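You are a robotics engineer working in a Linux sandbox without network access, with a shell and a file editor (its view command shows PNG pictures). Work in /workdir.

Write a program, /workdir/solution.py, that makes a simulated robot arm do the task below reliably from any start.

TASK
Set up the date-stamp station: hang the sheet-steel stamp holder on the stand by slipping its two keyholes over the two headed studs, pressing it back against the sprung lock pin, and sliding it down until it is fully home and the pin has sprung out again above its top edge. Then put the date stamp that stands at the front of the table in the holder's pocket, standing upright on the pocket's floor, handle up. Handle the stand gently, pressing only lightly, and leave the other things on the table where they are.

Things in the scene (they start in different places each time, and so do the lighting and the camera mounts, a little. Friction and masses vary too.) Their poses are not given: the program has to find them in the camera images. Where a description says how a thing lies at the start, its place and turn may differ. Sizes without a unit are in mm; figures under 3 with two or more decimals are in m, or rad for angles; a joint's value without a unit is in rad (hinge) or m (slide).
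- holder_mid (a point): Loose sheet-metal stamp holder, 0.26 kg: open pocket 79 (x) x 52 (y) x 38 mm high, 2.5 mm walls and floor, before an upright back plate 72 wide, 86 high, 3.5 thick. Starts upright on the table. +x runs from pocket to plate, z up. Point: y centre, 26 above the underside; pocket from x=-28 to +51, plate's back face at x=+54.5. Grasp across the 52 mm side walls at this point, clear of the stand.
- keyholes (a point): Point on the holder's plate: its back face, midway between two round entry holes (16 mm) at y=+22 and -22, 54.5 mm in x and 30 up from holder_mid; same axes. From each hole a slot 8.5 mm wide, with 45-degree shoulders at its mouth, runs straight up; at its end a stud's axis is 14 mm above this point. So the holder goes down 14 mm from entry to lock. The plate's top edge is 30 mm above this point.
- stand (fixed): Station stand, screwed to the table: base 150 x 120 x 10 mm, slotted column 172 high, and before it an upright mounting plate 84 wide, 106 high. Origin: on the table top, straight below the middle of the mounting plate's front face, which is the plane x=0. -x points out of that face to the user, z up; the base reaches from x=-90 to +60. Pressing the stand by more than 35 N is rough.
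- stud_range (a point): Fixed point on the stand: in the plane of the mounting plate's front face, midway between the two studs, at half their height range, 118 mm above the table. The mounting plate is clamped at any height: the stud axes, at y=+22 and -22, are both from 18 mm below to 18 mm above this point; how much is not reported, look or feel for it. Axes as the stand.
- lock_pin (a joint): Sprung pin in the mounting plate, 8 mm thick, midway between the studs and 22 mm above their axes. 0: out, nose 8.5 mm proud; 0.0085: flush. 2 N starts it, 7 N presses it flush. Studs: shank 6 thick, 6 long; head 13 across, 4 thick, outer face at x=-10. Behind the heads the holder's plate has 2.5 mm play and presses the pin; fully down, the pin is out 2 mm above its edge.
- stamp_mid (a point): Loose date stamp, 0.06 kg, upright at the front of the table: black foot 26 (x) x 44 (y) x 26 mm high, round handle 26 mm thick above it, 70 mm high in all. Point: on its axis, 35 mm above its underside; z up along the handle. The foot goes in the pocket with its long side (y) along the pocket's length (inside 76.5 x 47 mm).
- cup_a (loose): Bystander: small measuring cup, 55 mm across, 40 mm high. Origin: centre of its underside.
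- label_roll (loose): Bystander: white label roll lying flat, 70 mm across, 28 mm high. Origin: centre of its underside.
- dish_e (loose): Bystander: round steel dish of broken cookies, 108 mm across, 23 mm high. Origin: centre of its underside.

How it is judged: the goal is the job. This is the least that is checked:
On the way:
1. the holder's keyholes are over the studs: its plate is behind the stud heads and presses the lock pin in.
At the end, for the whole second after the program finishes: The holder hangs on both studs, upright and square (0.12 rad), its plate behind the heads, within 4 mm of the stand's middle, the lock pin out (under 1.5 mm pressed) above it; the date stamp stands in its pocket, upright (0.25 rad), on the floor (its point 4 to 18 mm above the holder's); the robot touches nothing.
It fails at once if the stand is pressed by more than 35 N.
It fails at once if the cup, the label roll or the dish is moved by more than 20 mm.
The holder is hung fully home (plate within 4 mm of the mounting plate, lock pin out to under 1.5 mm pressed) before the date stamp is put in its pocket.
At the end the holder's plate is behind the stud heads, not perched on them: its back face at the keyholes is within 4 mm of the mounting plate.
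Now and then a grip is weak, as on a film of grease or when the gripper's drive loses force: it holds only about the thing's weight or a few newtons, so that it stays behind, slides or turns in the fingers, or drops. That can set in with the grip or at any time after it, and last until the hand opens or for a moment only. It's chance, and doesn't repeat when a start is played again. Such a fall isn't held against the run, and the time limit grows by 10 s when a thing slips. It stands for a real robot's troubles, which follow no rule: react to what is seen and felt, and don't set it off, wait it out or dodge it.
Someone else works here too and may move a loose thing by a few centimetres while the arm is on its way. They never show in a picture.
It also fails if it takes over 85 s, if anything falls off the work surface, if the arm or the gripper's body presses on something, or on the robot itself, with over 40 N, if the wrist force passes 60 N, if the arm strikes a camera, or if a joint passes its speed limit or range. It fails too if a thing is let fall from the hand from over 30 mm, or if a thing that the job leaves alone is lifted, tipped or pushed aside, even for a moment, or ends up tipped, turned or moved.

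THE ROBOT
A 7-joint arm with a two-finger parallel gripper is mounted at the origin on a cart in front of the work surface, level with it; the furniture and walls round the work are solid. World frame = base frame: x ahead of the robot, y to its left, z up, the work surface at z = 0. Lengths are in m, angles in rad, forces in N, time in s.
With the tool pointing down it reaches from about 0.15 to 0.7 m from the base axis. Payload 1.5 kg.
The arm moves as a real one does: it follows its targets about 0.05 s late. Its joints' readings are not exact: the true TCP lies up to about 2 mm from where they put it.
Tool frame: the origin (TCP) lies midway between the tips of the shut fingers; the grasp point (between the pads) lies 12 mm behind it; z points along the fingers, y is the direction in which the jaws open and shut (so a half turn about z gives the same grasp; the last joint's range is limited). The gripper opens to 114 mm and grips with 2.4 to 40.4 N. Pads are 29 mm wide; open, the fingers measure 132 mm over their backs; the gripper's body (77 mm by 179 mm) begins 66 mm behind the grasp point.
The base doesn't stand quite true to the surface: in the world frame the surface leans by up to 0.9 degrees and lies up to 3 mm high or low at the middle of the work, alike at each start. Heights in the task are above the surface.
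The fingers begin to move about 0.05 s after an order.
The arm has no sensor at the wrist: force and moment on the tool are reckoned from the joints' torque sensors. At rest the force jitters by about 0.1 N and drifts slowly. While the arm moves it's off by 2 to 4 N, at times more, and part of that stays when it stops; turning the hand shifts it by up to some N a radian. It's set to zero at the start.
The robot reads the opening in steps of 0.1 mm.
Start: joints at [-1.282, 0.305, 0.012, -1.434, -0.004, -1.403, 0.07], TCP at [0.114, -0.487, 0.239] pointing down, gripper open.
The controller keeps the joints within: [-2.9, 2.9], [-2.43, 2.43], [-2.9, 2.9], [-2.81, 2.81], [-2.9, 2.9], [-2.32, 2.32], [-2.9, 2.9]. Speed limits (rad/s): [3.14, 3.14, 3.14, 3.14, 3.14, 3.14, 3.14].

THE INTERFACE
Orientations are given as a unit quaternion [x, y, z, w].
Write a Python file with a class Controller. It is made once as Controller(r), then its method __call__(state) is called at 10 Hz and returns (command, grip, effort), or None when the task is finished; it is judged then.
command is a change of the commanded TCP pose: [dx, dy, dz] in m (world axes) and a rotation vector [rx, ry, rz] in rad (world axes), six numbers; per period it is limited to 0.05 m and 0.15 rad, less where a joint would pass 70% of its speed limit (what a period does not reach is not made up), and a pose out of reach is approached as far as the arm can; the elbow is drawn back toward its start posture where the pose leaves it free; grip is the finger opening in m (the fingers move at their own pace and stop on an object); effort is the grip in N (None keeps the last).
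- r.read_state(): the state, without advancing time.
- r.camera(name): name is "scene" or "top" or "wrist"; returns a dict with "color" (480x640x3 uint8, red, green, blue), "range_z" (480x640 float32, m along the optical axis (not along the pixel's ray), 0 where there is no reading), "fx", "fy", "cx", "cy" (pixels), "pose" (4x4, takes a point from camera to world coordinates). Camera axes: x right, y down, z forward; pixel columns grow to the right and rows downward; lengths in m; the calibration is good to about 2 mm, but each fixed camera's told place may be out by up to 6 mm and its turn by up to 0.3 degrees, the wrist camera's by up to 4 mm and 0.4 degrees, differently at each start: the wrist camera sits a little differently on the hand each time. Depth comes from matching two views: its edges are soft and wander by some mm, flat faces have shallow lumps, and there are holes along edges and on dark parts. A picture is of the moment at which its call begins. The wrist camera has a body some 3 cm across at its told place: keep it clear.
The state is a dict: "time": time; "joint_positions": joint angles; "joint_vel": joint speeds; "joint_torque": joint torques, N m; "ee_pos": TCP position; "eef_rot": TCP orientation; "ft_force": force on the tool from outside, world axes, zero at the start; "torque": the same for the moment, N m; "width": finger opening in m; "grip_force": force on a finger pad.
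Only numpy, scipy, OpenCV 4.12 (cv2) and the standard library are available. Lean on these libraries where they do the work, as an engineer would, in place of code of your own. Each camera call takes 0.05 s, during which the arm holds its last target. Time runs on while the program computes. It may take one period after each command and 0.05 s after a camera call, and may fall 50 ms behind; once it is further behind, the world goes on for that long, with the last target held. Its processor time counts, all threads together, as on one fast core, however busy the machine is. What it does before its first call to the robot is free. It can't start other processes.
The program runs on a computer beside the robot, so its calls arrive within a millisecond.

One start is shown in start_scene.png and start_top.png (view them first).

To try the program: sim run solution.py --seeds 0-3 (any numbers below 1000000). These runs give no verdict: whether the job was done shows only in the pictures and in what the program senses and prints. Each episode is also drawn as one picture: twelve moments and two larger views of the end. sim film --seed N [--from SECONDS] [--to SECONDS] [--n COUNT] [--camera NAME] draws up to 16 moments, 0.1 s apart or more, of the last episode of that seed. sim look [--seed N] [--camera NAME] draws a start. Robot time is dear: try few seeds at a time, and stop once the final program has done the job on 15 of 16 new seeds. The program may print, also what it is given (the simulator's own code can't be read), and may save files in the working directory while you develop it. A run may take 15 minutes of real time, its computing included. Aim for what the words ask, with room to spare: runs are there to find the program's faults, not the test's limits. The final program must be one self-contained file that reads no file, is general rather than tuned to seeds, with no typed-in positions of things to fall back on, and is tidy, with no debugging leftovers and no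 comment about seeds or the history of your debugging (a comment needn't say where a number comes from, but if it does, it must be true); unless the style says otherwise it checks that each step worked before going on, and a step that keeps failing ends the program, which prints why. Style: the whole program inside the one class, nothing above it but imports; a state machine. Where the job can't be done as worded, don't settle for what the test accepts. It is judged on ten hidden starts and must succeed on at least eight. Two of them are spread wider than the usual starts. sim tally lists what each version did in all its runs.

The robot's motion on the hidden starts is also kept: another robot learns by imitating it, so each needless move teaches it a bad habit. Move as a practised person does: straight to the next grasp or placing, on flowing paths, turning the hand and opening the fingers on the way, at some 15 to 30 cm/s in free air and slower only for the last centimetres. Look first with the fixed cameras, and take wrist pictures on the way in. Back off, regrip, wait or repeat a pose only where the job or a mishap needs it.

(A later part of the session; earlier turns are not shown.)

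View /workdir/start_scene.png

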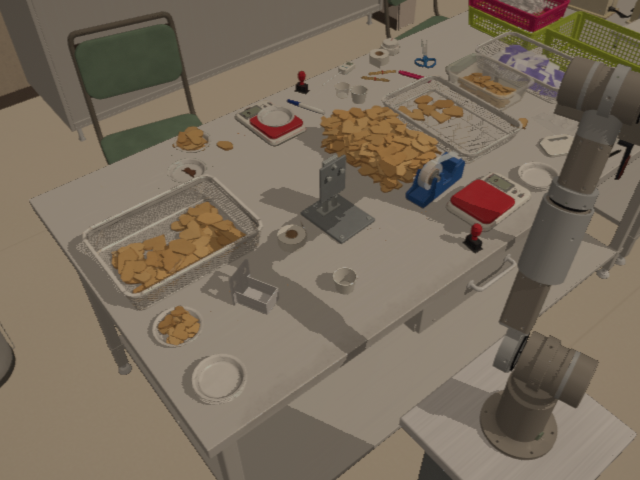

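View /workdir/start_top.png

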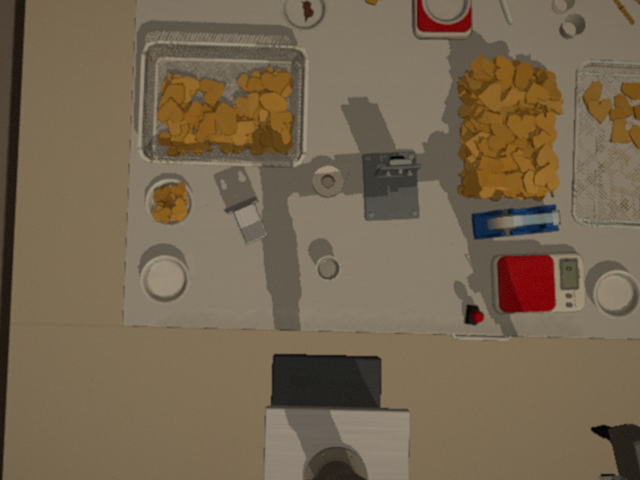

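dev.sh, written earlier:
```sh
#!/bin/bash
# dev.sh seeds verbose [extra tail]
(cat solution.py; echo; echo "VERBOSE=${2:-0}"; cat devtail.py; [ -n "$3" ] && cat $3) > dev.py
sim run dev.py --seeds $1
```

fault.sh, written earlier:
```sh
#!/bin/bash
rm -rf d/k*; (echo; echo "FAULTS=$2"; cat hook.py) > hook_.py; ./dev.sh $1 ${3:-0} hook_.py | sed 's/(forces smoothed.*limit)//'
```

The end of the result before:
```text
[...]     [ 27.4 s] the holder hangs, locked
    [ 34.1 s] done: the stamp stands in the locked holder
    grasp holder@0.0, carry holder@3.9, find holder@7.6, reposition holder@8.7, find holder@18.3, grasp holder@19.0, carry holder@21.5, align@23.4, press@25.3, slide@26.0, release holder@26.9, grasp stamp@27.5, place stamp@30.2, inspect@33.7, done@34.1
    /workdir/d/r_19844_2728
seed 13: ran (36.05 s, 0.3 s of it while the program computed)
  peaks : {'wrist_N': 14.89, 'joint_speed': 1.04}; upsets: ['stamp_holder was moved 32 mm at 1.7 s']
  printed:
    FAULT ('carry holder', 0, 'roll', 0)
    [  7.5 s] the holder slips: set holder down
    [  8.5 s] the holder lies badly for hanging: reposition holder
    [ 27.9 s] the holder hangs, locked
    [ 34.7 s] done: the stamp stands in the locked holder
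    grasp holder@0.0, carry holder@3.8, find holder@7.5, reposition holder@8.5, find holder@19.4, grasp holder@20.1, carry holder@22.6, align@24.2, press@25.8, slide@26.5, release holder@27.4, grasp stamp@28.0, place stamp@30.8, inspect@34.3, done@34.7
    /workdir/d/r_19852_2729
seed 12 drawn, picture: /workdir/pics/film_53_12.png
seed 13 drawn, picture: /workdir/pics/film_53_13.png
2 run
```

```bash
cd /workdir && cat solution.py
```

```bash
cd /workdir && cat devtail.py hook.py fault.sh dev.sh v.py ed.py; ls -t d | head; sim tally | tail -30
```

```text
import cv2
import numpy as np
from scipy.spatial import cKDTree
from scipy.spatial.transform import Rotation


class Controller:
    """Hangs the stamp holder on the stand, then stands the date stamp in its pocket.

    A state machine: each state is a generator method that yields one command per period
    and returns the name of the next state.

    Poses are 4x4 matrices in m. The holder's frame is holder_mid. The stand's lies on the
    mounting plate's face, midway between the studs. The stamp's lies in the middle of its
    underside, x along the long side of its foot. `held` is the carried thing in the tool frame.
    """

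    PERIOD = 0.1
    MAX_VISITS = 6
    UP = np.array([0.0, 0.0, 1.0])

    # Motion
    FAST, BRISK, MEDIUM, SLOW = 0.28, 0.19, 0.14, 0.08
    TURN_RATE = 1.1
    SMOOTHING = 5  # periods over which the path is averaged: about one sway of the arm
    LAG = 0.05
    TILT = np.radians(12)  # lets the wrist camera see between the holder and the stand
    PAD_DEPTH, FINGER_ROOM = 0.012, 0.013
    HOVER = 0.125  # lift while a fallen thing is turned upright

    # The arm's shoulder height and the lengths of its upper arm, forearm and hand
    SHOULDER, UPPER_ARM, FOREARM, HAND = 0.202, 0.438, 0.372, 0.319

    # Boxes are given by two corners in mm. The gripper's body, the camera and the wrist, with a margin:
    HAND_BOXES = (((-44, -95, -160), (44, 95, -75)), ((44, -10, -190), (92, 40, -142)), ((-55, -65, -340), (55, 65, -160)))

    # The parts
    HOLDER_BOXES = (((51, -36, -26), (54.5, 36, 60)), ((-28, -26, -26), (51, 26, -23.5)),
                    ((-28, 23.5, -26), (51, 26, 12)), ((-28, -26, -26), (51, -23.5, 12)),
                    ((-28, -26, -26), (-25.5, 26, 12)))
    MOUNTING_PLATE = ((0, -42, -73), (7, 42, 33))
    HOLDER_LENGTH, HOLDER_WIDTH, HOLDER_MID = 0.0825, 0.052, 0.026
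    KEYHOLES = np.array([0.0545, 0.0, 0.030])
    POCKET_SEAT = np.array([0.008, 0.0, -0.0235])
    LOCK_TRAVEL, BASE_HEIGHT = 0.014, 0.010
    STAMP_HEIGHT, KNOB_HEIGHT, KNOB_WIDTH = 0.070, 0.057, 0.026

    # Gaps between the holder's plate and the mounting plate
    GAP_NEAR, GAP_LOOK, GAP_ALIGN, GAP_PLAY, GAP_SLIDE = 0.06, 0.028, 0.0135, 0.0025, 0.0011

    # The height map of the work surface
    CELL = 0.0025
    MAP_ORIGIN, MAP_SHAPE = np.array([0.2, -0.55]), (272, 440)

    # Registration gates in mm, for a rough and for a close first guess
    WIDE_GATES, FINE_GATES = (12, 8, 8, 5, 4, 3, 2), (5, 3, 2, 1.5, 1.5)

    def __init__(self, r):
        self.r = r
        cv2.setNumThreads(1)
        self.holder_model = self.solid(self.HOLDER_BOXES)
        self.stand_model = self.make_stand_model()
        self.hand_model = self.solid(self.HAND_BOXES, 14)[:, :3]
        self.holder_templates = self.make_templates(
            ((-42, 42, 27.5, 30), (-36, 38, 22, 2), (36, 44, 38, 40)), 24, range(-180, 180, 6))
        self.stand_templates = self.make_templates(
            ((-75, 75, 60, 10), (10, 25, 42, 32), (25, 40, 22, 32)), 40, range(-75, 76, 3))
        self.states = {
            "survey": self.survey,
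            "grasp holder": self.grasp_holder,
            "carry holder": self.carry_holder,
            "align": self.align,
            "press": self.press,
            "slide": self.slide,
            "release holder": self.release_holder,
            "grasp stamp": self.grasp_stamp,
            "place stamp": self.place_stamp,
            "inspect": self.inspect,
            # after a mishap
            "back off": self.back_off,
            "regrip": self.regrip,
            "set holder down": self.set_holder_down,
            "find holder": self.find_holder,
            "find stamp": self.find_stamp,
            "reposition holder": self.reposition_holder,
            "reposition stamp": self.reposition_stamp,
        }
        self.visits = dict.fromkeys(self.states, 0)
        self.state = "survey"
        self.activity = self.survey()
        self.target = None
        self.velocity, self.spin = np.zeros(3), np.zeros(3)
        self.opening, self.effort = 0.114, 40.0
        self.camera_shift = 0.0
        self.table_checked = self.studs_seen = self.pin_out = False

    def __call__(self, state):
        self.sense(state)
        while True:
            try:
                return next(self.activity)
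            except StopIteration as end:
                self.state = end.value
            if self.state not in self.states:
                return None
            self.visits[self.state] += 1
            if self.visits[self.state] > self.MAX_VISITS:
                self.fail(f"'{self.state}' keeps failing")
                return None
            self.activity = self.states[self.state]()

    def say(self, text):
        print(f"[{self.time:5.1f} s] {text}")

    def mishap(self, what, remedy):
        self.say(f"{what}: {remedy}")
        return remedy

    def fail(self, why):
        self.say(f"stopped: {why}")
        return "failed"

    # ------------------------------------------------------- states: the job itself

    def survey(self):
        """Find the table, the stand, the holder and the stamp with the top camera."""
        self.centre_camera(self.look())
        self.resync()
        for _ in range(3):
            missing = self.see_table(self.look("top", 1))
            if not missing:
                return "grasp holder"
            yield self.hold()
        return self.fail(f"the {missing} is not to be seen")

    def grasp_holder(self):
        """Come down on the holder, following it with the wrist camera, and grip its side walls."""
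        self.opening, self.effort = 0.084, 40.0
        grip = self.grip_pose(self.TILT)
        if self.holder[2, 2] < 0.9 or self.awkward(self.holder @ grip):
            return self.mishap("the holder lies badly for hanging", "reposition holder")
        if not (yield from self.come_down(lambda: self.holder @ grip, self.see_loose_holder, 0.07)):
            return self.mishap("could not get at the holder", "find holder")
        if not (yield from self.grip_holder()):
            return self.mishap("missed the holder", "find holder")
        return "carry holder"

    def carry_holder(self):
        """Lift the holder over what is in the way and bring it before the stand."""
        start = self.holder
        near = self.entry(np.clip(self.keyhole_offset()[0], self.GAP_LOOK, self.GAP_NEAR))
        level = self.clear_height(start, near) + self.HOLDER_MID
        start, near = (self.raised(pose, max(level - self.height(pose[:3, 3]), 0)) for pose in (start, near))
        stages = 1 + int(self.distance(start, near) / 0.25)
        for stage, pose in enumerate(self.line(start, near, stages)):
            yield from self.move(self.carrying(pose), self.FAST if stage else self.BRISK, self.holding)
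            if not self.holder_firm(self.look()):
                return self.mishap("the holder slips", "set holder down")
        return "align"

    def align(self):
        """Find the studs on the way in and bring the keyholes in line with them, short of their heads."""
        previous = np.ones(2)
        for period in range(45):
            if period % 3 == 1 or period > 0 and not self.studs_seen:
                if not self.see_hanging():
                    return self.mishap("the holder slips", "set holder down")
            self.holder = self.tool @ self.held
            gap, *error = self.keyhole_offset()
            foreseen = 2 * np.array(error) - previous
            previous = np.array(error)
            if self.studs_seen and gap < self.GAP_ALIGN + 0.004 and \
                    max(np.hypot(*error), np.hypot(*foreseen)) < 0.0009:
                return "press"
            if np.linalg.norm(self.velocity) < 0.05:
                self.trim((0.15, 0.03 if period < 15 else 0.08, 0.25))
            goal = self.entry(self.GAP_ALIGN if self.studs_seen else self.GAP_LOOK)
            step, turn = self.difference(self.plan[-1], self.carrying(goal))
            yield self.glide(self.displaced(self.plan[-1], self.limit(step, 0.012), self.limit(turn, 0.05)))
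        return self.fail("the keyholes do not come in line" if self.studs_seen else "the studs are not to be seen")

    def press(self):
        """Pass the keyholes over the heads and press the lock pin in."""
        self.rest_force = self.force
        self.halt(self.target)
        for _ in range(20):
            gap, side, rise = self.keyhole_offset()
            push = -self.contact()[0]
            if gap < self.GAP_SLIDE + 0.0006:
                return "slide"
            if push > 16:
                break
            forward = np.clip(0.55 * (gap - self.GAP_SLIDE), 0.0008, 0.004) if push < 5 + 800 * (0.01 - gap) else 0.0
            yield self.nudge(forward, -0.1 * side, -0.2 * rise)
            if not self.see_hanging():
                return self.mishap("the holder slips", "regrip" if self.hooked() else "back off")
        return self.mishap("the keyholes do not pass the heads", "back off")

    def slide(self):
        """Slide the holder down the slots until it is home and the pin is out."""
        for _ in range(20):
            gap, side, rise = self.keyhole_offset()
            left = rise + self.LOCK_TRAVEL
            if left < 0.0007 and self.pin_out:
                return "release holder"
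            if self.contact()[2] > 14:
                break
            down = np.clip(0.5 * left, 0.001, 0.0038)
            yield self.nudge(np.clip(0.4 * (gap - self.GAP_SLIDE), -0.0005, 0.001), -0.1 * side, -down)
            if not self.see_hanging():
                return self.mishap("the holder slips", "regrip" if self.hooked() else "back off")
        return self.mishap("the holder does not go home", "regrip" if self.hooked() else "back off")

    def release_holder(self):
        """Let go, and check on the way up that the holder hangs locked."""
        yield from self.open_and_rise(0.072, 0.06)
        if not self.see_hung():
            return self.mishap("the holder is gone", "find holder")
        if not self.locked():
            return self.mishap("the holder is not locked", "regrip" if self.hooked() else "find holder")
        self.say("the holder hangs, locked")
        self.mark_map(self.holder @ self.shift(0.013, 0, 0), (0.042, 0.027), self.height(self.holder[:3, 3]) + 0.012)
        yield from self.move(self.raised(self.plan[-1] @ self.shift(-0.025, 0, 0), 0.015), self.FAST)
        return "grasp stamp"

    def grasp_stamp(self):
        """Come down on the stamp, following it with the wrist camera, and grip its knob."""
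        self.opening, self.effort = 0.06, 30.0
        grip = self.shift(0, 0, self.KNOB_HEIGHT) @ self.grip_pose(self.TILT)
        outward = self.stamp[:3, 3] / np.linalg.norm(self.stamp[:3, 3])
        self.stamp = self.facing(self.stamp, self.stand[:3, 0] + 0.5 * outward)
        self.mark_map(self.stamp_home, (0.035, 0.035), 0.0)
        if self.stamp[2, 2] < 0.9 or self.awkward(self.stamp @ grip):
            return self.mishap("the stamp lies badly for placing", "reposition stamp")
        if not (yield from self.come_down(lambda: self.stamp @ grip, self.see_loose_stamp, 0.046)):
            return self.mishap("could not get at the stamp", "find stamp")
        if not (yield from self.close_on(self.KNOB_WIDTH)):
            return self.mishap("missed the stamp", "find stamp")
        self.held = np.linalg.inv(self.tool) @ self.stamp
        self.held[1, 3] = 0.0
        return "place stamp"

    def place_stamp(self):
        """Carry the stamp over the pocket and lower it to the floor."""

        def seat(back, height):
            return self.holder @ self.shift(*self.POCKET_SEAT + (-back, 0, height))

        lift = self.clear_height(self.stamp, seat(0.035, 0)) - self.height(self.stamp[:3, 3])
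        legs = ((self.raised(self.stamp, lift), self.BRISK), (seat(0.035, 0.058), self.FAST),
                (seat(0, 0.055), self.MEDIUM), (seat(0, 0.04), self.MEDIUM))
        for pose, speed in legs:
            if not (yield from self.move(self.carrying(pose), speed, self.holding)):
                return self.mishap("the stamp slipped out", "find stamp")
        view = self.look()
        self.see_hung(view)
        if not self.see_held_stamp(view):
            return self.mishap("the stamp slipped out", "find stamp")
        self.rest_force = self.force
        if (yield from self.move(self.carrying(seat(0, 0.0005)), 0.1, self.free)):
            yield from self.settle(self.free)
        yield from self.open_and_rise(0.052, 0.055)
        return "inspect"

    def inspect(self):
        """Check the finished station from above."""
        yield from self.settle()
        view = self.look()
        if not (self.see_hung(view) and self.locked()):
            return self.fail("the holder no longer hangs locked")
        if not self.stamp_seated(view):
            return self.mishap("the stamp does not stand in the pocket", "find stamp")
        self.say("done: the stamp stands in the locked holder")
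        return "done"

    # ------------------------------------------------------- states: after a mishap

    def back_off(self):
        """Take the keyholes off the studs again."""
        gap, _, rise = self.keyhole_offset()
        self.halt(self.tool)
        for step in ((0, 0, np.clip(-rise, 0, 0.008)), (gap - 0.022, 0, 0)):
            goal = self.displaced(self.plan[-1], self.stand[:3, :3] @ step, np.zeros(3))
            yield from self.move(goal, 0.05, self.holding)
        yield from self.settle(self.holding)
        if self.holder_firm(self.look()):
            return "align"
        return "regrip" if self.hooked() else "set holder down"

    def regrip(self):
        """Take a fresh grip on the holder while the studs carry it."""
        self.opening = 0.07
        self.halt(self.tool)
        for _ in range(3):
            yield self.hold()
        if not (self.see_hung() and self.hooked()):
            return "find holder"
        if self.locked():
            return "release holder"
        upright = self.pose(self.stand[:3, :3], self.holder[:3, 3])
        yield from self.move(upright @ self.grip_pose(self.TILT), self.SLOW)
        yield from self.settle()
        self.rest_force = self.force
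        if not (yield from self.grip_holder()):
            return self.mishap("missed the holder", "regrip")
        self.see_hanging()
        return "slide"

    def set_holder_down(self):
        """Lower a slipping holder on to the nearest free place before letting go of it."""
        self.halt(self.target)
        self.rest_force = self.force
        on_base = self.on_table(self.entry(0.022)[:2, 3], 0)[:3, 3] + self.BASE_HEIGHT * self.UP
        place = min(self.free_places(0.01)[0], on_base, key=lambda point: np.linalg.norm((point - self.tool[:3, 3])[:2]))
        for _ in range(25):
            if not (self.holding() and self.free()):
                break
            self.see_slipped_holder(self.look())
            lowest = (self.holder_model[::20, :3] @ self.holder[2, :3]).min()
< truncated lines 320-861 >
...   if pose is not None:
            self.holder, self.held = pose, np.linalg.inv(self.tool) @ pose
        return pose is not None

    def see_slipped_holder(self, view):
        """Find a holder that has stayed behind, or has slid and sagged between the fingers."""
        carried = self.tool @ self.held
        sagged = [self.displaced(carried, -0.02 * sag * self.UP, sag * carried[:3, 1]) for sag in (0.4, 0.8, 1.2)]
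        if not any(self.see_held_holder(view, self.WIDE_GATES, guess) for guess in [carried, self.holder, *sagged]):
            self.holder = carried

    def see_hanging(self):
        """Measure the held holder and the stand in one picture; returns whether the grip is firm."""
        view = self.look()
        firm = self.holder_firm(view)
        self.see_stand(view)
        return firm

    def see_hung(self, view=None):
        """Measure the holder on the studs and the stand in one picture."""
        view = view or self.look()
        pose = self.fit_holder(view, self.holder, self.WIDE_GATES)
        if pose is not None:
            self.holder = pose
            self.see_stand(view)
        return pose is not None

    def fit_holder(self, view, pose, gates):
        """The holder's pose refined from a guess, or None if the depth does not bear it out."""
        points = view["points"][::2]
        bounds = np.array([0.044, 0.038, 0.045]) + gates[0] / 1000
        points = points[(abs(self.local(pose, points) - (0.013, 0, 0.017)) < bounds).all(1)]
        model = self.visible(self.holder_model, pose, view)
        pose = self.register(points[::1 + len(points) // 2000], pose, model, gates)
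        cols, rows, ranges = self.project(view, self.world(pose, model[::3, :3]))
        inside = (cols > 0) & (cols < 639) & (rows > 0) & (rows < 479)
        nearest = cv2.erode(np.where(view["depth"] > 0, view["depth"], np.float32(9)), np.ones((5, 5), np.uint8))
        beyond = nearest[rows[inside].round().astype(int), cols[inside].round().astype(int)] - ranges[inside]
        borne_out, seen_through = np.sum((beyond > -0.008) & (beyond < 0.003)), np.sum(beyond >= 0.003)
        return pose if borne_out > 0.85 * max(borne_out + seen_through, 0.2 * len(cols)) else None

    def see_stand(self, view):
        """Refine the stand's pose on the mounting plate, the studs and the pin, and see whether the pin is out."""
        points = view["points"][self.height(view["points"]) > self.BASE_HEIGHT + 0.01]
        points = points[(abs(self.local(self.stand, points) - (0, 0, -0.02)) < (0.03, 0.065, 0.078)).all(1)]
        x, _, z = self.local(self.holder, points).T
        points = points[(x > self.KEYHOLES[0] + 0.003) | (z > 0.0625) | (x > self.KEYHOLES[0] + 0.001) & (z > 0.058)]
        x, y, z = self.local(self.stand, points).T
        pin = x[(abs(y) < 0.003) & (abs(z - 0.0235) < 0.004) & (x < -0.002)]
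        self.pin_out = len(pin) > 8 and np.percentile(pin, 2) < -0.0065
        if len(points) < 150 or not (self.studs_seen or self.find_studs(points)):
            return
        near = self.local(self.stand, points)
        detail = (near[:, 0] < -0.002) | (near[:, 2] > 0.03)
        points = np.vstack([part[::1 + len(part) // most] for part, most in ((points[detail], 1200), (points[~detail], 600))])
        model = self.visible(self.stand_model, self.stand, view)
        self.stand = self.register(points, self.stand, model, (3, 2, 1.5, 1.5), self.keyhole_offset()[0] > 0.012)

    def find_studs(self, points):
        """First close looks at the stand: the mounting plate's face and edges, then the heads of the studs."""
        x, y, z = self.local(self.stand, points).T
        counts, edges = np.histogram(x[z < 0.012], np.arange(-0.03, 0.031, 0.002))
        face = abs(x - edges[counts.argmax()] - 0.001) < 0.004
        design = np.c_[np.ones(len(x)), y, z]
        for tolerance in (0.002, 0.0012, 0.001):
            if face.sum() < 150:
                return False
            plane = np.linalg.lstsq(design[face], x[face], rcond=None)[0]
            face = abs(design @ plane - x) < tolerance
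        (right, left), (bottom, top) = np.percentile((y[face], z[face]), (0.4, 99.6), axis=1).T
        if abs(left - right - 0.083) > 0.005 or top - bottom < 0.02 or np.hypot(*plane[1:]) > 0.2:
            return False
        turn = Rotation.from_rotvec((0, plane[2], -plane[1])).as_matrix()
        self.stand = self.stand @ self.pose(turn, (plane[0], 0, 0)) @ self.shift(0, (left + right) / 2, bottom + 0.069)
        x, y, z = self.local(self.stand, points).T
        heads = (x > -0.0095) & (x < -0.006) & (abs(abs(y) - 0.022) < 0.003)
        if top - bottom > 0.072 and heads.sum() > 15:
            self.stand = self.stand @ self.shift(0, 0, np.percentile(z[heads], 70) - 0.006)
            self.studs_seen = True
            self.mark_map(self.stand @ self.shift(0.008, 0, 0), (0.014, 0.043), 0.172)
        return self.studs_seen

    def visible(self, model, pose, view):
        eye = self.local(pose, view["pose"][:3, 3])
        return model[np.einsum("ij,ij->i", eye - model[:, :3], model[:, 3:]) > 0]

    def register(self, points, pose, model, gates, may_turn=True):
        """Robust point-to-plane registration of a model, one round per gate."""
        tree = cKDTree(model[:, :3], balanced_tree=False, compact_nodes=False)
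        damping = np.diag([0.1] * 3 + [1e-4] * 3 if may_turn else [30] * 3 + [1e3] * 3)
        for gate in np.array(gates) / 1000:
            near = self.local(pose, points)
            distance, index = tree.query(near, distance_upper_bound=gate + 0.0005)
            near, mates = near[np.isfinite(distance)], model[index[np.isfinite(distance)]]
            error = np.einsum("ij,ij->i", near - mates[:, :3], mates[:, 3:])
            jacobian = np.c_[mates[:, 3:], np.cross(near, mates[:, 3:])]
            weighted = jacobian.T / (1 + (3 * error / gate) ** 2)
            change = np.linalg.solve(weighted @ jacobian + damping, weighted @ error)
            pose = pose @ self.pose(Rotation.from_rotvec(change[3:]).as_matrix(), change[:3])
        return pose

    def see_loose_stamp(self):
        """Follow the standing stamp with the wrist camera."""
        seen = self.spot_stamp(self.look(), self.stamp[:3, 3], 0.12)
        if seen is None or seen[2, 2] < 0.9:
            return False
        self.stamp = self.facing(seen, self.stamp[:3, 0])
        return True

    def see_held_stamp(self, view):
        """Correct the stamp's place in the hand by the top of its knob."""
        expected = self.world(self.tool @ self.held, (0, 0, self.STAMP_HEIGHT))
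        knob = self.spot_knob(view, expected, 0.02)
        if knob is not None:
            self.held[:3, 3] += (knob - expected) @ self.tool[:3, :3] * (1, 0, 1)
        return self.holding()

    @staticmethod
    def is_red(colors):
        red, green, blue = np.moveaxis(colors.astype(np.int16), -1, 0)
        return (red > 25) & (red > 2 * green) & (red > 2 * blue)

    def spot_knob(self, view, around, radius):
        """The top of the red knob nearest to around."""
        red = self.is_red(view["color"][view["rows"], view["cols"]])
        points, pixels = view["points"][red], np.c_[view["rows"], view["cols"]][red]
        cells = tuple(pixels.T // view["stride"])
        mask = np.zeros(view["depth"][::view["stride"], ::view["stride"]].shape, np.uint8)
        mask[cells] = 1
        labels = cv2.connectedComponents(cv2.dilate(mask, np.ones((2, 2), np.uint8)))[1][cells]
        best = None
        for label in np.flatnonzero(np.bincount(labels) > 25):
            blob = points[labels == label]
            middle = np.median(blob, axis=0)
            area = len(blob) * (view["stride"] * self.local(view["pose"], middle)[2] / view["fx"]) ** 2
            away = np.linalg.norm((middle - around)[:2])
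            if not (1.5e-4 < area < 11e-4 and self.height(middle) > 0.008 and away < radius):
                continue
            radius = away
            if view["name"] == "wrist":
                best = blob[blob[:, 2] > np.percentile(blob[:, 2], 90) - 0.002].mean(0) + 0.0005 * self.UP
            elif self.height(middle) > 0.04:
                eye, ray = view["pose"][:3, 3], self.rays(view, *pixels[labels == label].mean(0))[0]
                along = (self.height(eye) - self.KNOB_HEIGHT) / (self.height(eye) - self.height(eye + ray))
                best = eye + along * ray + (self.STAMP_HEIGHT - self.KNOB_HEIGHT) * self.UP
        return best

    def spot_stamp(self, view, around, radius):
        """The stamp nearest to around, standing or lying: its place from the knob, its turn from the black foot."""
        knob = self.spot_knob(view, around, radius)
        if knob is None:
            return None
        height = knob[2] - self.support(knob)
        if abs(height - self.STAMP_HEIGHT) < 0.012:
            poses = [self.pose(self.on_table(knob, yaw)[:3, :3], knob) @ self.shift(0, 0, -self.STAMP_HEIGHT)
                     for yaw in np.radians(np.arange(0, 180, 4))]
        elif height < 0.045:
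            middle = knob - self.KNOB_WIDTH / 2 * self.UP
            poses = [self.pose(Rotation.from_euler("ZYZ", (yaw, slope, roll)).as_matrix(), middle)
                     @ self.shift(0, 0, -self.KNOB_HEIGHT)
                     for roll, half_foot in ((np.pi / 2, 0.013), (0.0, 0.022))
                     for slope in [np.arccos((height - self.KNOB_WIDTH / 2 - half_foot) / self.KNOB_HEIGHT)]
                     for yaw in np.radians(np.arange(0, 360, 3))]
        else:
            return None
        return self.match_foot(view, poses)

    def match_foot(self, view, poses):
        """Of the stamp's possible poses, the one whose foot covers the most black and the least else."""
        corners = np.array([(x * a, y * b, z) for x, y, z in ((22, 13, 0), (22, 13, 7), (19, 11, 26))
                            for a in (-1, 1) for b in (-1, 1)]) / 1000
        outlines = np.array([np.c_[self.project(view, self.world(pose, corners))[:2]] for pose in poses])
        left, top = np.clip(outlines.min((0, 1)) - 12, 0, (630, 470)).astype(int)
        right, bottom = np.maximum(outlines.max((0, 1)) + 12, (left + 2, top + 2)).astype(int)
        hand = np.zeros(view["depth"].shape, np.uint8)
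        hand[view["hand_pixels"]] = 1
        colors = view["color"][top:bottom, left:right]
        known = ~self.is_red(colors) & (cv2.dilate(hand[top:bottom, left:right], np.ones((11, 11), np.uint8)) == 0)
        grey = np.float32(colors[..., 1])
        votes = known * np.clip(3 - 7.5 * grey / max(np.percentile(grey, 75), 1), -1, 1)
        scores = []
        for outline in outlines:
            mask = np.zeros(votes.shape, np.uint8)
            cv2.fillConvexPoly(mask, cv2.convexHull(np.int32(16 * (outline - (left, top)))), 1, shift=4)
            scores.append(votes[mask > 0].sum())
        return poses[np.argmax(scores)]

    # ----------------------------------------------------------- models and geometry

    def make_templates(self, blocks, half, degrees):
        """Height-map templates, per yaw, of blocks given as (x from, x to, half width, height) in mm."""
        axis = (np.arange(4 * half + 2) / 2 - 0.25 - half) * self.CELL * 1000
        u, v = np.meshgrid(axis, axis, indexing="ij")
        templates = []
        for yaw in np.radians(degrees):
            x, y = u * np.cos(yaw) + v * np.sin(yaw), v * np.cos(yaw) - u * np.sin(yaw)
            image = np.zeros(u.shape, np.float32)
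            for start, end, half_width, height in blocks:
                image[(x > start) & (x < end) & (abs(y) < half_width)] = height
            image = cv2.GaussianBlur(cv2.resize(image, None, fx=0.5, fy=0.5, interpolation=cv2.INTER_AREA), (0, 0), 1)
            image -= image.mean()
            templates.append((yaw, image / np.linalg.norm(image)))
        return templates

    @staticmethod
    def solid(boxes, pitch=1.5):
        """Surface points (m) and normals of a union of boxes."""
        faces = []
        for low, high in boxes:
            cuts = [np.linspace(a, b, 2 * round((b - a) / pitch) + 1)[1::2] for a, b in zip(low, high)]
            for axis in range(3):
                for side, level in ((-1, low[axis]), (1, high[axis])):
                    grid = np.stack(np.meshgrid(*cuts[:axis], [level], *cuts[axis + 1:]), -1).reshape(-1, 3)
                    faces.append(np.c_[grid, np.tile(side * np.eye(3)[axis], (len(grid), 1))])
        model = np.vstack(faces)
        for low, high in boxes:
            outside = model[:, :3] + 0.1 * model[:, 3:]
            model = model[~((outside > low) & (outside < high)).all(1)]
        return model * ((0.001,) * 3 + (1,) * 3)

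    def make_stand_model(self):
        """The mounting plate with the upper halves of the heads, the shanks and the pin."""
        parts = [self.solid((self.MOUNTING_PLATE,))]
        rods = ((-22, 0, 6.5, -10, -6), (22, 0, 6.5, -10, -6), (-22, 0, 3, -6, 0), (22, 0, 3, -6, 0), (0, 22, 4, -5, 0))
        for y, z, radius, start, end in rods:
            x, angle = (a.ravel() for a in np.meshgrid(np.arange(start + 0.5, end), np.linspace(0, np.pi, 25)))
            normals = np.c_[np.zeros(len(x)), np.cos(angle), np.sin(angle)]
            parts.append(np.c_[(np.outer(x, (1, 0, 0)) + (0, y, z) + radius * normals) / 1000, normals])
        return np.vstack(parts)

    @staticmethod
    def facing(stamp, direction):
        """The stamp's pose, or the same turned half round, whichever points along direction."""
        return stamp if stamp[:3, 0] @ direction >= 0 else stamp @ np.diag([-1.0, -1.0, 1.0, 1.0])

    @staticmethod
    def pose(rotation, position):
        pose = np.eye(4)
        pose[:3, :3], pose[:3, 3] = rotation, position
        return pose

    def shift(self, x, y, z):
        return self.pose(np.eye(3), (x, y, z))

    def raised(self, pose, height):
        return self.shift(0, 0, height) @ pose

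    def displaced(self, pose, step, turn):
        return self.pose(Rotation.from_rotvec(turn).as_matrix() @ pose[:3, :3], pose[:3, 3] + step)

    def line(self, start, end, count):
        """The poses that divide the straight way from start to end into count parts, both ends included."""
        step, turn = self.difference(start, end)
        return [self.displaced(start, share * step, share * turn) for share in np.linspace(0, 1, count + 1)]

    @staticmethod
    def difference(a, b):
        return b[:3, 3] - a[:3, 3], Rotation.from_matrix(b[:3, :3] @ a[:3, :3].T).as_rotvec()

    @staticmethod
    def distance(a, b):
        return np.linalg.norm(a[:3, 3] - b[:3, 3])

    @staticmethod
    def local(pose, points):
        return (points - pose[:3, 3]) @ pose[:3, :3]

    @staticmethod
    def world(pose, points):
        return points @ pose[:3, :3].T + pose[:3, 3]

    @staticmethod
    def limit(vector, length):
        return vector * min(1.0, length / max(np.linalg.norm(vector), 1e-12))
```

```text


import pickle, os, time as _t
Base = Controller
class Rec:
    def __init__(s, r, c): s.r, s.c = r, c
    def read_state(s): return s.r.read_state()
    def camera(s, n):
        st = s.r.read_state(); v = s.r.camera(n); s.c.pics.append((s.c.state, n, st, dict(v))); return v
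class Controller(Base):
    def __init__(s, r):
        s.pics = []; s.log = []; s.notes = []; s.last = None; s.seq = []
        super().__init__(Rec(r, s))
    def see_stand(s, *a, **k):
        super().see_stand(*a, **k); ok = s.studs_seen
        s.notes.append((len(s.pics) - 1, s.holder.copy(), s.stand.copy()))
        e = Rotation.from_matrix(s.stand[:3, :3].T @ s.holder[:3, :3]).as_rotvec(degrees=True)
        f = (s.force - getattr(s, 'rest_force', s.force)) @ s.stand[:3, :3]
        g = np.r_[s.held[:3, 3] * 1000, Rotation.from_matrix(s.held[:3, :3] @ np.diag([1, -1, -1])).as_rotvec(degrees=True)]
        if VERBOSE: print(f"{s.time:5.2f} {s.state[:6]:6} #{len(s.pics)-1} {int(ok)} k", np.round(np.array(s.keyhole_offset()) * 1000, 1), 'rot', e.round(1), 'F', f.round(1), 'S', (s.stand[:3, 3] * 1000).round(1), 'G', g.round(1), s.pin_out)
    def __call__(s, st):
        np.set_printoptions(suppress=True, linewidth=220, precision=3)
        t = _t.process_time()
        try: o = super().__call__(st)
        except Exception:
            import traceback; print(traceback.format_exc()); o = None
        s.log.append((s.state, st, o, None if s.target is None else s.target.copy(), _t.process_time() - t))
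        if s.state != s.last: s.seq.append(f"{s.state}@{st['time']:.1f}"); s.last = s.state
        if o is None:
            name = f"/workdir/d/r_{int(_t.time())%100000}_{os.getpid()}"
            os.makedirs(name); print(', '.join(s.seq)); print(name)
            pickle.dump((s.log, s.notes), open(name + '/log', 'wb'))
            for i, p in enumerate(s.pics): pickle.dump(p, open(f'{name}/{i}', 'wb'))
        return o

Logged = Controller
class Controller(Logged):
    def __init__(s, r):
        for k in range(100):
            try: os.mkdir(f'/workdir/d/k{k}'); break
            except FileExistsError: pass
        s.fault = FAULTS[k % len(FAULTS)]; print('FAULT', s.fault); s.t0 = None; s.over = False
        super().__init__(r)
    def __call__(s, st):
        if s.fault[2] == 'roll' and s.state == 'carry holder' and not s.over and st['ee_pos'][2] > .07:
            s.k = getattr(s, 'k', -1) + 1; k = s.k; ax = s.holder[:3, 0] * .145
            if k < 10: return np.r_[0, 0, .0032, ax], 0, 40
            if k < 14: return np.r_[0, 0, -.003, 0, 0, 0], 0, 40
            if k < 20: return np.r_[0, 0, .01 * (k > 17), 0, 0, 0], .07, 40
            if k < 30: return np.r_[0, 0, -.004, -ax], .07 * (k < 24), 40
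            s.over = True
        o = super().__call__(st)
        if s.fault[2] == 'roll': return o
        if o is None or s.over: return o
        state, delay, kind, dur = s.fault
        if s.t0 is None and s.state == state: s.t0 = st['time'] + delay
        if s.t0 is None or st['time'] < s.t0: return o
        if o[1] > 0 or st['time'] > s.t0 + dur: s.over = True; return o
        if kind == 'weak': return o[0], o[1], 2.4
        return o[0], s.held_width + 0.006, o[2]
#!/bin/bash
rm -rf d/k*; (echo; echo "FAULTS=$2"; cat hook.py) > hook_.py; ./dev.sh $1 ${3:-0} hook_.py | sed 's/(forces smoothed.*limit)//'
#!/bin/bash
# dev.sh seeds verbose [extra tail]
(cat solution.py; echo; echo "VERBOSE=${2:-0}"; cat devtail.py; [ -n "$3" ] && cat $3) > dev.py
sim run dev.py --seeds $1
from u import *
import sys,solution
np.set_printoptions(precision=2,suppress=True,linewidth=220)
def load(n):
    n=glob.glob(f'd/r_*{n}')[0];log,notes=pickle.load(open(n+'/log','rb'));return n,log,notes
def pic(n,i): return pickle.load(open(f'{n}/{i}','rb'))
class F:
    def read_state(s):return s.p[2]
    def camera(s,n):return s.p[3]
def ctl(n):
    f=F();c=solution.Controller(f);f.p=pic(n,0);c.fit_table(c.look('top',1)['points']);f.p=pic(n,1);c.centre_camera(c.look());return c,f
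def trace(log,states,S=np.eye(4)):
    cmd=np.array([0.114,-0.487,0.239])
    for name,st,o,T,cpu in log:
        if o is None:break
        if name in states: print(f"{st['time']:.2f} {name:8}",'cmd-meas',(cmd-st['ee_pos'])@S[:3,:3]*1000,'step',o[0][:3]@S[:3,:3]*1000,'meas',(st['ee_pos']-S[:3,3])@S[:3,:3]*1000,st['joint_positions'],st['ft_force']@S[:3,:3],f"{st['width']*1000:.1f} {st['grip_force']:.0f} {cpu:.3f}")
        cmd=cmd+o[0][:3]
s=open('solution.py').read()
def rep(a,b,n=1):
    global s
    assert s.count(a)==n,(a,s.count(a)); s=s.replace(a,b)
def between(a,b,new):
    global s
    i=s.index(a);j=s.index(b,i);s=s[:i]+new+s[j:]
def save(): open('solution.py','w').write(s)
r_19852_2729
r_19844_2728
k1
k0
r_19707_2683
r_19677_2684
ex.pkl
g3_974.pkl
g2_976.pkl
g1_977.pkl
versions 1-3: 6 runs
version 4, dev.py: 2 runs, on seeds 2-3; peak wrist force 7 N, highest fall 0 mm, largest shift of a thing to be left alone 0 mm
version 5, dev.py: 4 runs, on seeds 2-5; peak wrist force 13 N, highest fall 0 mm, largest shift of a thing to be left alone 0 mm
version 6, exp.py: 1 runs, on seeds 2; peak wrist force 14 N, highest fall 0 mm, largest shift of a thing to be left alone 0 mm
version 7, dev.py: 4 runs, on seeds 3,5-7; peak wrist force 10 N, highest fall 0 mm, largest shift of a thing to be left alone 0 mm
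version 8, dev.py: 12 runs, on seeds 8-19; peak wrist force 14 N, highest fall 0 mm, largest shift of a thing to be left alone 0 mm
version 9, dev.py: 4 runs, on seeds 5,8,12,18; peak wrist force 12 N, highest fall 76 mm, largest shift of a thing to be left alone 115 mm
version 10, dev.py: 8 runs, on seeds 7,9,12,14-17,19; peak wrist force 34 N, highest fall 78 mm, largest shift of a thing to be left alone 57 mm
version 11, dev.py: 4 runs, on seeds 7,11,17,19; peak wrist force 10 N, highest fall 76 mm, largest shift of a thing to be left alone 0 mm
version 12, dev.py: 2 runs, on seeds 12,16; peak wrist force 11 N, highest fall 10 mm, largest shift of a thing to be left alone 0 mm
version 13, dev.py: 2 runs, on seeds 9,15; peak wrist force 10 N, highest fall 0 mm, largest shift of a thing to be left alone 32 mm
version 14, dev.py: 2 runs, on seeds 11,17; peak wrist force 12 N, highest fall 88 mm, largest shift of a thing to be left alone 0 mm
version 15, dev.py: 2 runs, on seeds 12-13; peak wrist force 22 N, highest fall 19 mm, largest shift of a thing to be left alone 0 mm
The program as it stands hasn't run.
```

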